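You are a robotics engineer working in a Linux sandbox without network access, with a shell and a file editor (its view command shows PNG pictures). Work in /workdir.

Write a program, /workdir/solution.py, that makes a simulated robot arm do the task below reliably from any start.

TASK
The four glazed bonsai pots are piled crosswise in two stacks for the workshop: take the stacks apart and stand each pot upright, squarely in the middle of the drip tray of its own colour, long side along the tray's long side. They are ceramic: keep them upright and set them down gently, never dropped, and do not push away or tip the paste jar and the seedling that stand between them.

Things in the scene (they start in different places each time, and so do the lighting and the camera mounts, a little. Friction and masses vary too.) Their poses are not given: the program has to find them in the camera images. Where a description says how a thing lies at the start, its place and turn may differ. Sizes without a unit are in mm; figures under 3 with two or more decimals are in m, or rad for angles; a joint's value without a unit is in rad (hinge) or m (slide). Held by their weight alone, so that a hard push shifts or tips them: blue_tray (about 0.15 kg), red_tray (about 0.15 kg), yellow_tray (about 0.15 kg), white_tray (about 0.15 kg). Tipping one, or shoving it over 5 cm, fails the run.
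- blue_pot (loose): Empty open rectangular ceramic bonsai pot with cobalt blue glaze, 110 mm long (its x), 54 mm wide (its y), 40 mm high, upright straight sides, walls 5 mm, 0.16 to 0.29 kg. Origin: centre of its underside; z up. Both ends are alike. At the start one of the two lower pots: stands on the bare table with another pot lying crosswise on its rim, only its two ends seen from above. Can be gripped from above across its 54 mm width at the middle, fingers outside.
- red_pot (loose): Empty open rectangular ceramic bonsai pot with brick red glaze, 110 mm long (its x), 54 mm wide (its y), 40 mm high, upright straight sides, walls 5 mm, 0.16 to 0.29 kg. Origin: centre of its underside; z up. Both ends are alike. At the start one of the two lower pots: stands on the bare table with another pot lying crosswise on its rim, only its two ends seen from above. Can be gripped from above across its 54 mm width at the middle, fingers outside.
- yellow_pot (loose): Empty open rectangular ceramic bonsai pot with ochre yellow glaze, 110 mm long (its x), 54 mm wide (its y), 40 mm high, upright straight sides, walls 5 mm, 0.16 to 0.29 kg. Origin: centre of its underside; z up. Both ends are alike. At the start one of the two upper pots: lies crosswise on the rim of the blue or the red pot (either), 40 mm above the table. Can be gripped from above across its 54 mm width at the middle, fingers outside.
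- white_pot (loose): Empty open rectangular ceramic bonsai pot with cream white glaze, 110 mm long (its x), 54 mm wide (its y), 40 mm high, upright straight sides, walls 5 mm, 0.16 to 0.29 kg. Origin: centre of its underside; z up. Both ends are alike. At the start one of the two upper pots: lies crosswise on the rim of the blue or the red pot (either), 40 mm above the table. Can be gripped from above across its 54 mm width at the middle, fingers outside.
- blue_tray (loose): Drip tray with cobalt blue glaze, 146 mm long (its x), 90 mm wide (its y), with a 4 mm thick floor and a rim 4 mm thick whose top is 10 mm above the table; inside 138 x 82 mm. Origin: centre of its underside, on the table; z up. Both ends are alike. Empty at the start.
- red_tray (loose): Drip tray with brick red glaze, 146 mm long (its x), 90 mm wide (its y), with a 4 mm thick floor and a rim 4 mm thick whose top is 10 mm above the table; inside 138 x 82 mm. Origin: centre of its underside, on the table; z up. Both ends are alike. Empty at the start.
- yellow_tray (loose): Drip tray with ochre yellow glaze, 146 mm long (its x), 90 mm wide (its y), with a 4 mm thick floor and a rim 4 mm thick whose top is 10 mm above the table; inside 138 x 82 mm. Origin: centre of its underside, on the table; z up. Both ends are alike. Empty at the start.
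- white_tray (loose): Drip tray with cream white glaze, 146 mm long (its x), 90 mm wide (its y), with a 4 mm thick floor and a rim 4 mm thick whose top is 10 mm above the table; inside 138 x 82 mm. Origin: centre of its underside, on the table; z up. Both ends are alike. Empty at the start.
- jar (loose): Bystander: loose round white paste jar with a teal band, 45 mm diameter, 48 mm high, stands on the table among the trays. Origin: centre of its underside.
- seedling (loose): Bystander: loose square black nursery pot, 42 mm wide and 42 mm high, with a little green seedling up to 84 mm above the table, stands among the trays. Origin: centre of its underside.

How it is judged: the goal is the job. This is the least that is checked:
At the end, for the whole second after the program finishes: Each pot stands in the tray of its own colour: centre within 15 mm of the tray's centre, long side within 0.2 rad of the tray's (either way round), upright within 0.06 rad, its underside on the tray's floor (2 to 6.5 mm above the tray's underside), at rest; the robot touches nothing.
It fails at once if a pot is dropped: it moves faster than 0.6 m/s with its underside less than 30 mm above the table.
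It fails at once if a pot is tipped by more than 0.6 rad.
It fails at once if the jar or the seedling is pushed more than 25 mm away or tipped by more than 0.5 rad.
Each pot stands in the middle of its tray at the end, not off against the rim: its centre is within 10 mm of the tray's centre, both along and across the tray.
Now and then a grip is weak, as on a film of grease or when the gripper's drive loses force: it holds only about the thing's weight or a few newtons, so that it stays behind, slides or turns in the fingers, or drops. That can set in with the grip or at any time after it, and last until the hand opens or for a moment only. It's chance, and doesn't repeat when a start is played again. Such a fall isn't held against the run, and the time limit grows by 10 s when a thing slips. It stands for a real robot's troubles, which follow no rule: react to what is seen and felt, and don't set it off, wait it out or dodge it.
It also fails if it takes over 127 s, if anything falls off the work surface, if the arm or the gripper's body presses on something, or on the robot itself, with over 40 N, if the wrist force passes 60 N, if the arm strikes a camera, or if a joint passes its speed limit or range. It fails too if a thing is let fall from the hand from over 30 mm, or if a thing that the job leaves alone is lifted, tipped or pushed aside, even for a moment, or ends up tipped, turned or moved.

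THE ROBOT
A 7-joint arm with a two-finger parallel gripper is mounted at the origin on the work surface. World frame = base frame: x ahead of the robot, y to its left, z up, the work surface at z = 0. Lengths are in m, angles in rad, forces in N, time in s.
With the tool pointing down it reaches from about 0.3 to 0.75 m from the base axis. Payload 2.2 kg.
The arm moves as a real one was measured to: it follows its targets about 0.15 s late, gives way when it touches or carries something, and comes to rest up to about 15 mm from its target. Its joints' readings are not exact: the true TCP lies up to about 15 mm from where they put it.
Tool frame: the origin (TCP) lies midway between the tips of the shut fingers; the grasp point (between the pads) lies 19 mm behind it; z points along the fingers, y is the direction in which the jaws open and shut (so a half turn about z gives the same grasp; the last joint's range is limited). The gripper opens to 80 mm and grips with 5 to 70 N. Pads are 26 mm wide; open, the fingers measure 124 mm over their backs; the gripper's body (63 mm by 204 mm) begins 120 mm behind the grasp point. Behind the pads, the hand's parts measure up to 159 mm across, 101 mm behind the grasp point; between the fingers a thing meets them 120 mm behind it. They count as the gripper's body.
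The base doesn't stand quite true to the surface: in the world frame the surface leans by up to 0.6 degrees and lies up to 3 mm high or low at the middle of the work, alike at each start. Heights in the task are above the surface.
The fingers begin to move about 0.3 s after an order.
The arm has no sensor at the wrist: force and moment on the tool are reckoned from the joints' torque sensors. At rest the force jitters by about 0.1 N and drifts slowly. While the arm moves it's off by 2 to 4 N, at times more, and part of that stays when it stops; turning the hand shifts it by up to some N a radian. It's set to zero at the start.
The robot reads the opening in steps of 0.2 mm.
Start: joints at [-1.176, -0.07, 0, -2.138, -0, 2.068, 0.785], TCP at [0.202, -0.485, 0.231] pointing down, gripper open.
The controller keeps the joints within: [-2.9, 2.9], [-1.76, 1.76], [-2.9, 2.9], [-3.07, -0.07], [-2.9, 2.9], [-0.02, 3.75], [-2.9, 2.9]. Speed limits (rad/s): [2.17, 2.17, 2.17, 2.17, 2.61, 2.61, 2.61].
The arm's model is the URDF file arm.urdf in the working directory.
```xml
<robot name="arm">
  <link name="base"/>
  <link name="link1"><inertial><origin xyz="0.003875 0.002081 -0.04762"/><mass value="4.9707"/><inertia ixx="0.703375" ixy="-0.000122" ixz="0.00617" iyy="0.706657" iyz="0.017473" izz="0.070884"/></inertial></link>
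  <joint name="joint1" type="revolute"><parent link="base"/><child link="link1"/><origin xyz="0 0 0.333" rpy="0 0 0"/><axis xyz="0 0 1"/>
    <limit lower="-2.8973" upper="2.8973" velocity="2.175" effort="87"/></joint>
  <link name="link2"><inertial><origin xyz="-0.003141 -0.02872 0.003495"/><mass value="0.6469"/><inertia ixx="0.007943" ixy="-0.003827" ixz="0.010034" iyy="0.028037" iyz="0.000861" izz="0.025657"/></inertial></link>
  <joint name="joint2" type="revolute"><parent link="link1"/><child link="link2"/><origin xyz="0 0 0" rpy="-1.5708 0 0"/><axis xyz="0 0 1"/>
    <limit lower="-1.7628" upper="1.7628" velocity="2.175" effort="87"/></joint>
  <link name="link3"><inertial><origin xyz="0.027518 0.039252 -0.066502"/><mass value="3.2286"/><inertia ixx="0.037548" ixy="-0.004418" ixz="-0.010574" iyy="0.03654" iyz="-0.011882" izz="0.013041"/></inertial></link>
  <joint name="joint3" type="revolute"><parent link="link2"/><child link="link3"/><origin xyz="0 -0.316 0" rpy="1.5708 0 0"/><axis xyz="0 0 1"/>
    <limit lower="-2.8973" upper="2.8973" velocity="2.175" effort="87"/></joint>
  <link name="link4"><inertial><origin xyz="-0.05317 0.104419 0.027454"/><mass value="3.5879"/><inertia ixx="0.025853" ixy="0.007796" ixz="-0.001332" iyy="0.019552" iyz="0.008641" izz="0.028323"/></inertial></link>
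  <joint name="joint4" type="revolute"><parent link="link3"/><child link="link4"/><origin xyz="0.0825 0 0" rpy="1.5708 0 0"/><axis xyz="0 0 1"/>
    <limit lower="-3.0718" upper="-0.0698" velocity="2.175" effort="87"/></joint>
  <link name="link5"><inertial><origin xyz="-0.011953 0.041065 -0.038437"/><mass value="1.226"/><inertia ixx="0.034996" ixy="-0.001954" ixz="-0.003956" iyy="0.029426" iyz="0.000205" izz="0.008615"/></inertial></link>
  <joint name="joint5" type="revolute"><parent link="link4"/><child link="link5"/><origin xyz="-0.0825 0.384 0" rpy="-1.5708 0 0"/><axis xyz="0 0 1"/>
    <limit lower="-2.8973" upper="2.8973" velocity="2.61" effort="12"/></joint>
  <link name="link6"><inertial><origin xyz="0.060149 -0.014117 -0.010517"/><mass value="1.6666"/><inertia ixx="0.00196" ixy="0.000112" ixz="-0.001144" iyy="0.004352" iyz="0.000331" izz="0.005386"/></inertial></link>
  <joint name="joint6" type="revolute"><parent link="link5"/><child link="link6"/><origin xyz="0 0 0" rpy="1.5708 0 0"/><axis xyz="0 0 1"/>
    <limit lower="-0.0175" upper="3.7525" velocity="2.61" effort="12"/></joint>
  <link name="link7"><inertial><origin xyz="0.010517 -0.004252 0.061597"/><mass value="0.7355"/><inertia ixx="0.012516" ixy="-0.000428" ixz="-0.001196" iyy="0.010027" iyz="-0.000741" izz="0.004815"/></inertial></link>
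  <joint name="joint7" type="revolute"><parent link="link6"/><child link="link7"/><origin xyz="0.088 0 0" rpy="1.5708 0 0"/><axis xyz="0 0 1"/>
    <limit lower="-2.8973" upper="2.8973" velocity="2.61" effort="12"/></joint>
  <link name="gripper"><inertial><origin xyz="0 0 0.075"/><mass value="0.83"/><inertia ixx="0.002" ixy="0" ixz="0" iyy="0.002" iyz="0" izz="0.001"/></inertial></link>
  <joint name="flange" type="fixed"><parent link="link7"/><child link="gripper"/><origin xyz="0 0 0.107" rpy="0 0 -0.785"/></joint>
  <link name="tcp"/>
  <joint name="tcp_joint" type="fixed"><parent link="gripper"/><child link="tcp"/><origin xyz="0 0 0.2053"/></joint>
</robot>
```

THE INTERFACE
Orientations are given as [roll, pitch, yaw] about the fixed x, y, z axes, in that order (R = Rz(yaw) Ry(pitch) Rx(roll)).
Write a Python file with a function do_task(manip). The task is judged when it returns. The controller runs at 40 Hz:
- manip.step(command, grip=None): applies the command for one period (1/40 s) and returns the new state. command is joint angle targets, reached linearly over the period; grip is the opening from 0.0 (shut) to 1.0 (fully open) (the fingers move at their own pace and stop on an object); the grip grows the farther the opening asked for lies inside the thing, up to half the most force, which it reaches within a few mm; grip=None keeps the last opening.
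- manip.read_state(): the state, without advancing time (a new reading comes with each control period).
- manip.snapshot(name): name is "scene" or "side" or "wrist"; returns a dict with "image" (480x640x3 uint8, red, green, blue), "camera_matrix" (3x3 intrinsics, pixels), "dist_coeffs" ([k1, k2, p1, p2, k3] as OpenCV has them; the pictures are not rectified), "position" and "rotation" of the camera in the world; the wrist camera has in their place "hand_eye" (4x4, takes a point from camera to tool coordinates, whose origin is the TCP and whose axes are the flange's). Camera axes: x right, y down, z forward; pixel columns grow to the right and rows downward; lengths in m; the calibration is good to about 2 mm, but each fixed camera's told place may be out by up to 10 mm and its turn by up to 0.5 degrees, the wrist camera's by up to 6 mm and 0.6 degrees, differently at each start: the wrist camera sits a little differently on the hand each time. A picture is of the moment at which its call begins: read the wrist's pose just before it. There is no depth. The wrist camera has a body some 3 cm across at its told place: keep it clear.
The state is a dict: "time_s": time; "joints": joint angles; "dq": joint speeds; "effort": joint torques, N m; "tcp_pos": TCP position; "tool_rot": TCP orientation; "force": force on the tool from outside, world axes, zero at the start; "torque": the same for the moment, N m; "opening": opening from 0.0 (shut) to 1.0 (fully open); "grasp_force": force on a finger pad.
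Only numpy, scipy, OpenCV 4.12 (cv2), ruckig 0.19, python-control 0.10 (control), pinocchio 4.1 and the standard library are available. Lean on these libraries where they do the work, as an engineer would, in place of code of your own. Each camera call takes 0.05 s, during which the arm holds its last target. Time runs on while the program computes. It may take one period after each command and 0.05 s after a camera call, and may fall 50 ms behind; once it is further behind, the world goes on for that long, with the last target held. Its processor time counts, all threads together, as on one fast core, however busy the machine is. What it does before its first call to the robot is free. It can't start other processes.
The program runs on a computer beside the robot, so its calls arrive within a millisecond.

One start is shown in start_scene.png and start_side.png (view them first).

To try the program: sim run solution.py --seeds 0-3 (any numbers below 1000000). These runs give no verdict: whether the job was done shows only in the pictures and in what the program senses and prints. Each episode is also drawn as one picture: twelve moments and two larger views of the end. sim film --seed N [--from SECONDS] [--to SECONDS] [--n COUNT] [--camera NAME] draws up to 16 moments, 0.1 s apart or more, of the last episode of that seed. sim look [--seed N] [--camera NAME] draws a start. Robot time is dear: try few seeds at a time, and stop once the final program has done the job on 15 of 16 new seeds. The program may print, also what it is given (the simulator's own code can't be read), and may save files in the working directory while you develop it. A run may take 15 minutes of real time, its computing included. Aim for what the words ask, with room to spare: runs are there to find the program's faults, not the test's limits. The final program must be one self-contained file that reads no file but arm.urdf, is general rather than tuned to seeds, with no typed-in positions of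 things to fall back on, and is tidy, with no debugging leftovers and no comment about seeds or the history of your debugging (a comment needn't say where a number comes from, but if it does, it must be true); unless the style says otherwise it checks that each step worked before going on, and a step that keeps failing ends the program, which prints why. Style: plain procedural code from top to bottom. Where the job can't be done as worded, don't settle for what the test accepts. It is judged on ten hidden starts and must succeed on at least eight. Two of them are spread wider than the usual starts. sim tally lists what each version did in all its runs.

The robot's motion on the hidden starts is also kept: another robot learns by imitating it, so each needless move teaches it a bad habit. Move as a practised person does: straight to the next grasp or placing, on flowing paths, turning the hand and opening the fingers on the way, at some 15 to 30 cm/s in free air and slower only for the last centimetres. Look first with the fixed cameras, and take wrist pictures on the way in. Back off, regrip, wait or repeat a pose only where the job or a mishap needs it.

View /workdir/start_scene.png

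View /workdir/start_side.png

```bash
cd /workdir; ls -la; sim --help; cat arm.urdf | head -5; nproc; python -V
```

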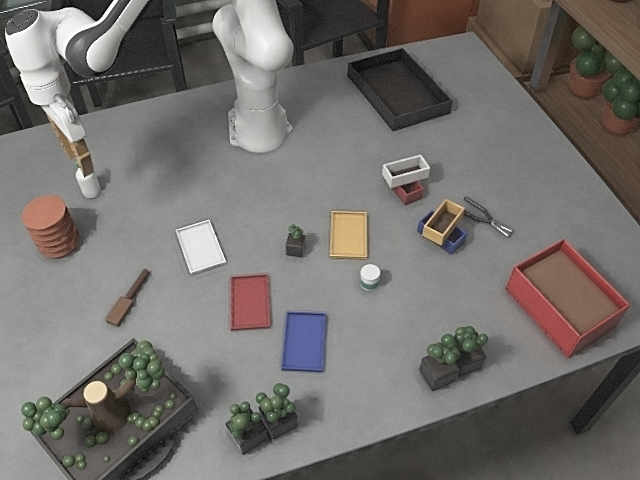

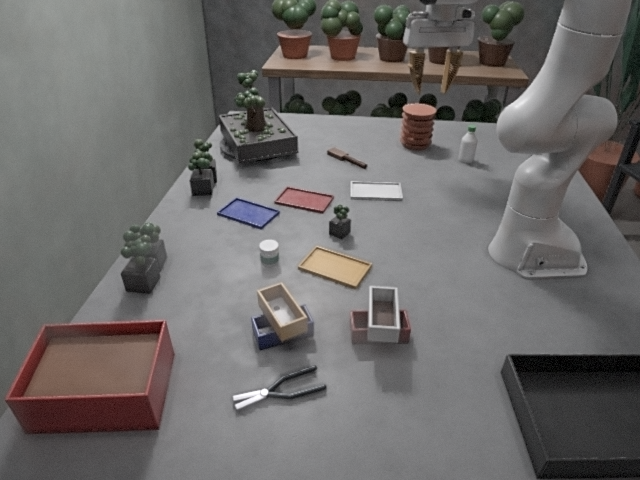

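```text
total 876
drwxr-xr-x  3 agent agent   4096 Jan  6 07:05 .
drwxr-xr-x 23 root  root    4096 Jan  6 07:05 ..
-rw-r--r--  1 agent agent   3568 Jan  1  1970 arm.urdf
drwxr-xr-x  2 agent agent   4096 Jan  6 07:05 pics
-rw-r--r--  1 agent agent 457316 Jan  1  1970 start_scene.png
-rw-r--r--  1 agent agent 420518 Jan  1  1970 start_side.png
usage: sim [-h] {run,look,film,tally} ...

positional arguments:
  {run,look,film,tally}

options:
  -h, --help            show this help message and exit
<robot name="arm">
  <link name="base"/>
  <link name="link1"><inertial><origin xyz="0.003875 0.002081 -0.04762"/><mass value="4.9707"/><inertia ixx="0.703375" ixy="-0.000122" ixz="0.00617" iyy="0.706657" iyz="0.017473" izz="0.070884"/></inertial></link>
  <joint name="joint1" type="revolute"><parent link="base"/><child link="link1"/><origin xyz="0 0 0.333" rpy="0 0 0"/><axis xyz="0 0 1"/>
    <limit lower="-2.8973" upper="2.8973" velocity="2.175" effort="87"/></joint>
4
Python 3.13.15
```

```bash
cd /workdir; for c in run look film tally; do sim $c --help; done; ls pics; for s in 1 2 3 4; do sim look --seed $s; done; sim look --seed 1 --camera wrist
```

```text
usage: sim run [-h] [--seeds SEEDS] [--film] program

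positional arguments:
  program

options:
  -h, --help     show this help message and exit
  --seeds SEEDS
  --film
usage: sim look [-h] [--seed SEED] [--camera CAMERA]

options:
  -h, --help       show this help message and exit
  --seed SEED
  --camera CAMERA
usage: sim film [-h] [--seed SEED] [--from START] [--to STOP] [--n N]
                [--camera CAMERA]

options:
  -h, --help       show this help message and exit
  --seed SEED
  --from START
  --to STOP
  --n N
  --camera CAMERA
usage: sim tally [-h] [program]

positional arguments:
  program

options:
  -h, --help  show this help message and exit
picture: /workdir/pics/look_1.png
picture: /workdir/pics/look_2.png
picture: /workdir/pics/look_3.png
picture: /workdir/pics/look_4.png
picture: /workdir/pics/look_5.png
```

View /workdir/pics/look_1.png

View /workdir/pics/look_2.png

View /workdir/pics/look_3.png

View /workdir/pics/look_5.png

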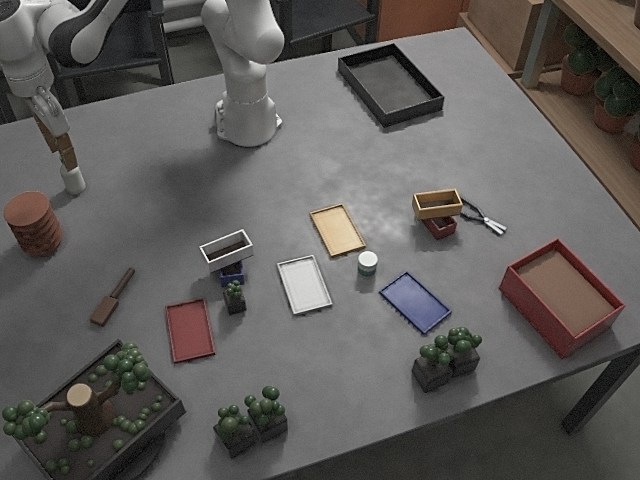

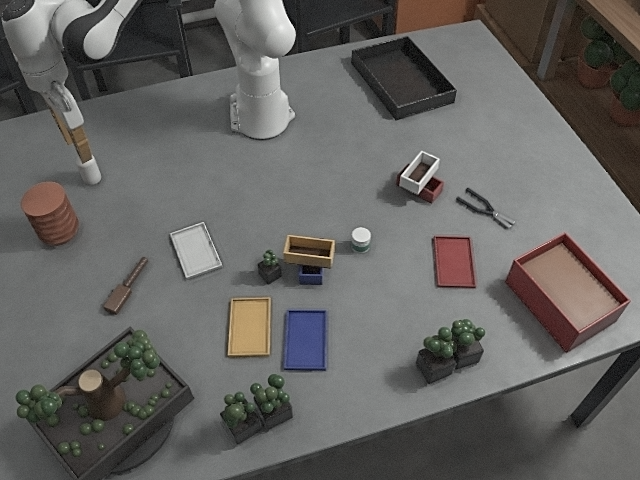

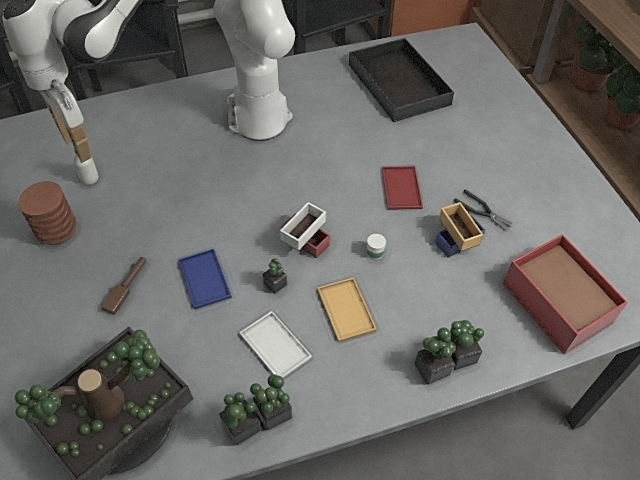

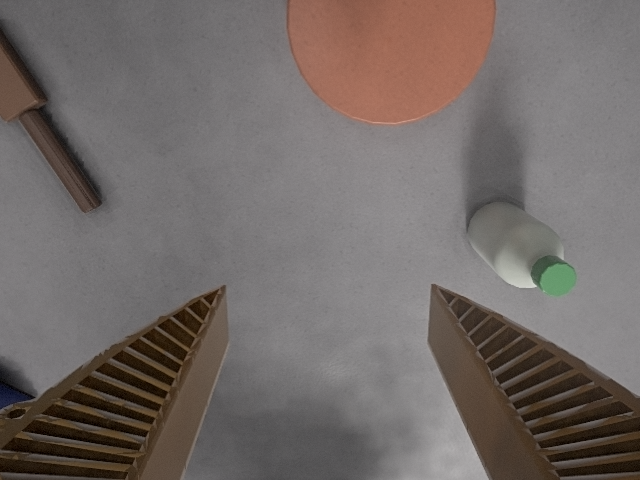

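```bash
cd /workdir; mkdir -p data; cat > grab.py <<'E'
import pickle, time, numpy as np, glob
def do_task(manip):
    d={'state':manip.read_state()}
    for n in ('scene','side','wrist'): d[n]=manip.snapshot(n)
    import hashlib
    k=hashlib.md5(np.round(d['scene']['position'],5).tobytes()).hexdigest()[:6]
    pickle.dump(d,open(f'/workdir/data/s_{k}.pkl','wb'))
    np.set_printoptions(precision=4,suppress=True)
    print(k)
    for n in ('scene','side','wrist'): print(n,{a:b for a,b in d[n].items() if a!='image'})
    print(d['state'])
E
time sim run grab.py --seeds 0-1; ls data
```

```text
seed 0: ran (1.45 s)
  peaks (forces smoothed over 0.04 s; joint_speed as a share of its limit): {'wrist_N': 0.08, 'joint_speed': 0.0}
  printed:
    47e40c
    scene {'camera_matrix': array([[628.337 ,   0.    , 313.0086],
           [  0.    , 628.337 , 246.4988],
           [  0.    ,   0.    ,   1.    ]]), 'dist_coeffs': array([-0.1526,  0.    ,  0.    ,  0.    ,  0.    ]), 'position': array([ 1.3216, -0.2649,  1.2365]), 'rotation': array([-2.5001, -0.0121,  1.2641])}
    side {'camera_matrix': array([[477.9494,   0.    , 309.251 ],
           [  0.    , 477.9494, 227.3664],
           [  0.    ,   0.    ,   1.    ]]), 'dist_coeffs': array([-0.0666,  0.    ,  0.    ,  0.    ,  0.    ]), 'position': array([0.3594, 0.9379, 0.6864]), 'rotation': array([-2.1639, -0.0109, -2.9845])}
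    wrist {'camera_matrix': array([[501.8644,   0.    , 315.8875],
           [  0.    , 501.8644, 237.4642],
           [  0.    ,   0.    ,   1.    ]]), 'dist_coeffs': array([-0.0108,  0.    ,  0.    ,  0.    ,  0.    ]), 'hand_eye': array([[ 0.0007, -0.9617, -0.274 ,  0.0806],
           [ 1.    ,  0.0007,  0.    , -0.0086],
           [ 0.0002, -0.274 ,  0.9617, -0.1839],
           [ 0.    ,  0.    ,  0.    ,  1.    ]])}
    {'time_s': 0.0, 'joints': array([-1.176 , -0.0709,  0.    , -2.14  , -0.    ,  2.068 ,  0.785 ]), 'dq': array([-0.0024, -0.0018, -0.0019, -0.0011,  0.001 ,  0.0038,  0.0009]), 'effort': array([ -0.2793, -27.8118,  -0.3266,  22.9502,   0.5593,   2.4626,
             0.0974]), 'tcp_pos': array([ 0.2017, -0.4839,  0.2306]), 'tool_rot': array([ 3.1416,  0.0012, -1.176 ]), 'force': array([0., 0., 0.]), 'torque': array([-0.0017, -0.0011, -0.0026]), 'grasp_force': 0.0, 'opening': 1.0004347826086957}
seed 1: ran (1.45 s)
  peaks (forces smoothed over 0.04 s; joint_speed as a share of its limit): {'wrist_N': 0.08, 'joint_speed': 0.0}
  printed:
    478e38
    scene {'camera_matrix': array([[628.337 ,   0.    , 313.0086],
           [  0.    , 628.337 , 246.4988],
           [  0.    ,   0.    ,   1.    ]]), 'dist_coeffs': array([-0.1526,  0.    ,  0.    ,  0.    ,  0.    ]), 'position': array([ 1.3268, -0.2873,  1.1959]), 'rotation': array([-2.4844, -0.0132,  1.2384])}
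    side {'camera_matrix': array([[477.9494,   0.    , 309.251 ],
           [  0.    , 477.9494, 227.3664],
           [  0.    ,   0.    ,   1.    ]]), 'dist_coeffs': array([-0.0666,  0.    ,  0.    ,  0.    ,  0.    ]), 'position': array([0.3586, 0.9521, 0.7024]), 'rotation': array([-2.1692,  0.0252, -3.0137])}
    wrist {'camera_matrix': array([[501.8644,   0.    , 315.8875],
           [  0.    , 501.8644, 237.4642],
           [  0.    ,   0.    ,   1.    ]]), 'dist_coeffs': array([-0.0108,  0.    ,  0.    ,  0.    ,  0.    ]), 'hand_eye': array([[ 0.0007, -0.9617, -0.274 ,  0.0806],
           [ 1.    ,  0.0007,  0.    , -0.0086],
           [ 0.0002, -0.274 ,  0.9617, -0.1839],
           [ 0.    ,  0.    ,  0.    ,  1.    ]])}
    {'time_s': 0.0, 'joints': array([-1.176 , -0.0709,  0.    , -2.14  ,  0.    ,  2.068 ,  0.785 ]), 'dq': array([-0.002 , -0.001 ,  0.0023,  0.0008,  0.0012,  0.0021,  0.0015]), 'effort': array([ -0.2755, -27.7834,  -0.313 ,  22.9839,   0.5846,   2.4735,
             0.0969]), 'tcp_pos': array([ 0.2017, -0.4839,  0.2306]), 'tool_rot': array([ 3.1416,  0.0012, -1.176 ]), 'force': array([0., 0., 0.]), 'torque': array([ 0.0025, -0.0058,  0.0017]), 'grasp_force': 0.0, 'opening': 1.0004347826086957}
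2 run
s_478e38.pkl
s_47e40c.pkl

real	0m3.982s
user	0m0.031s
sys	0m0.010s
```

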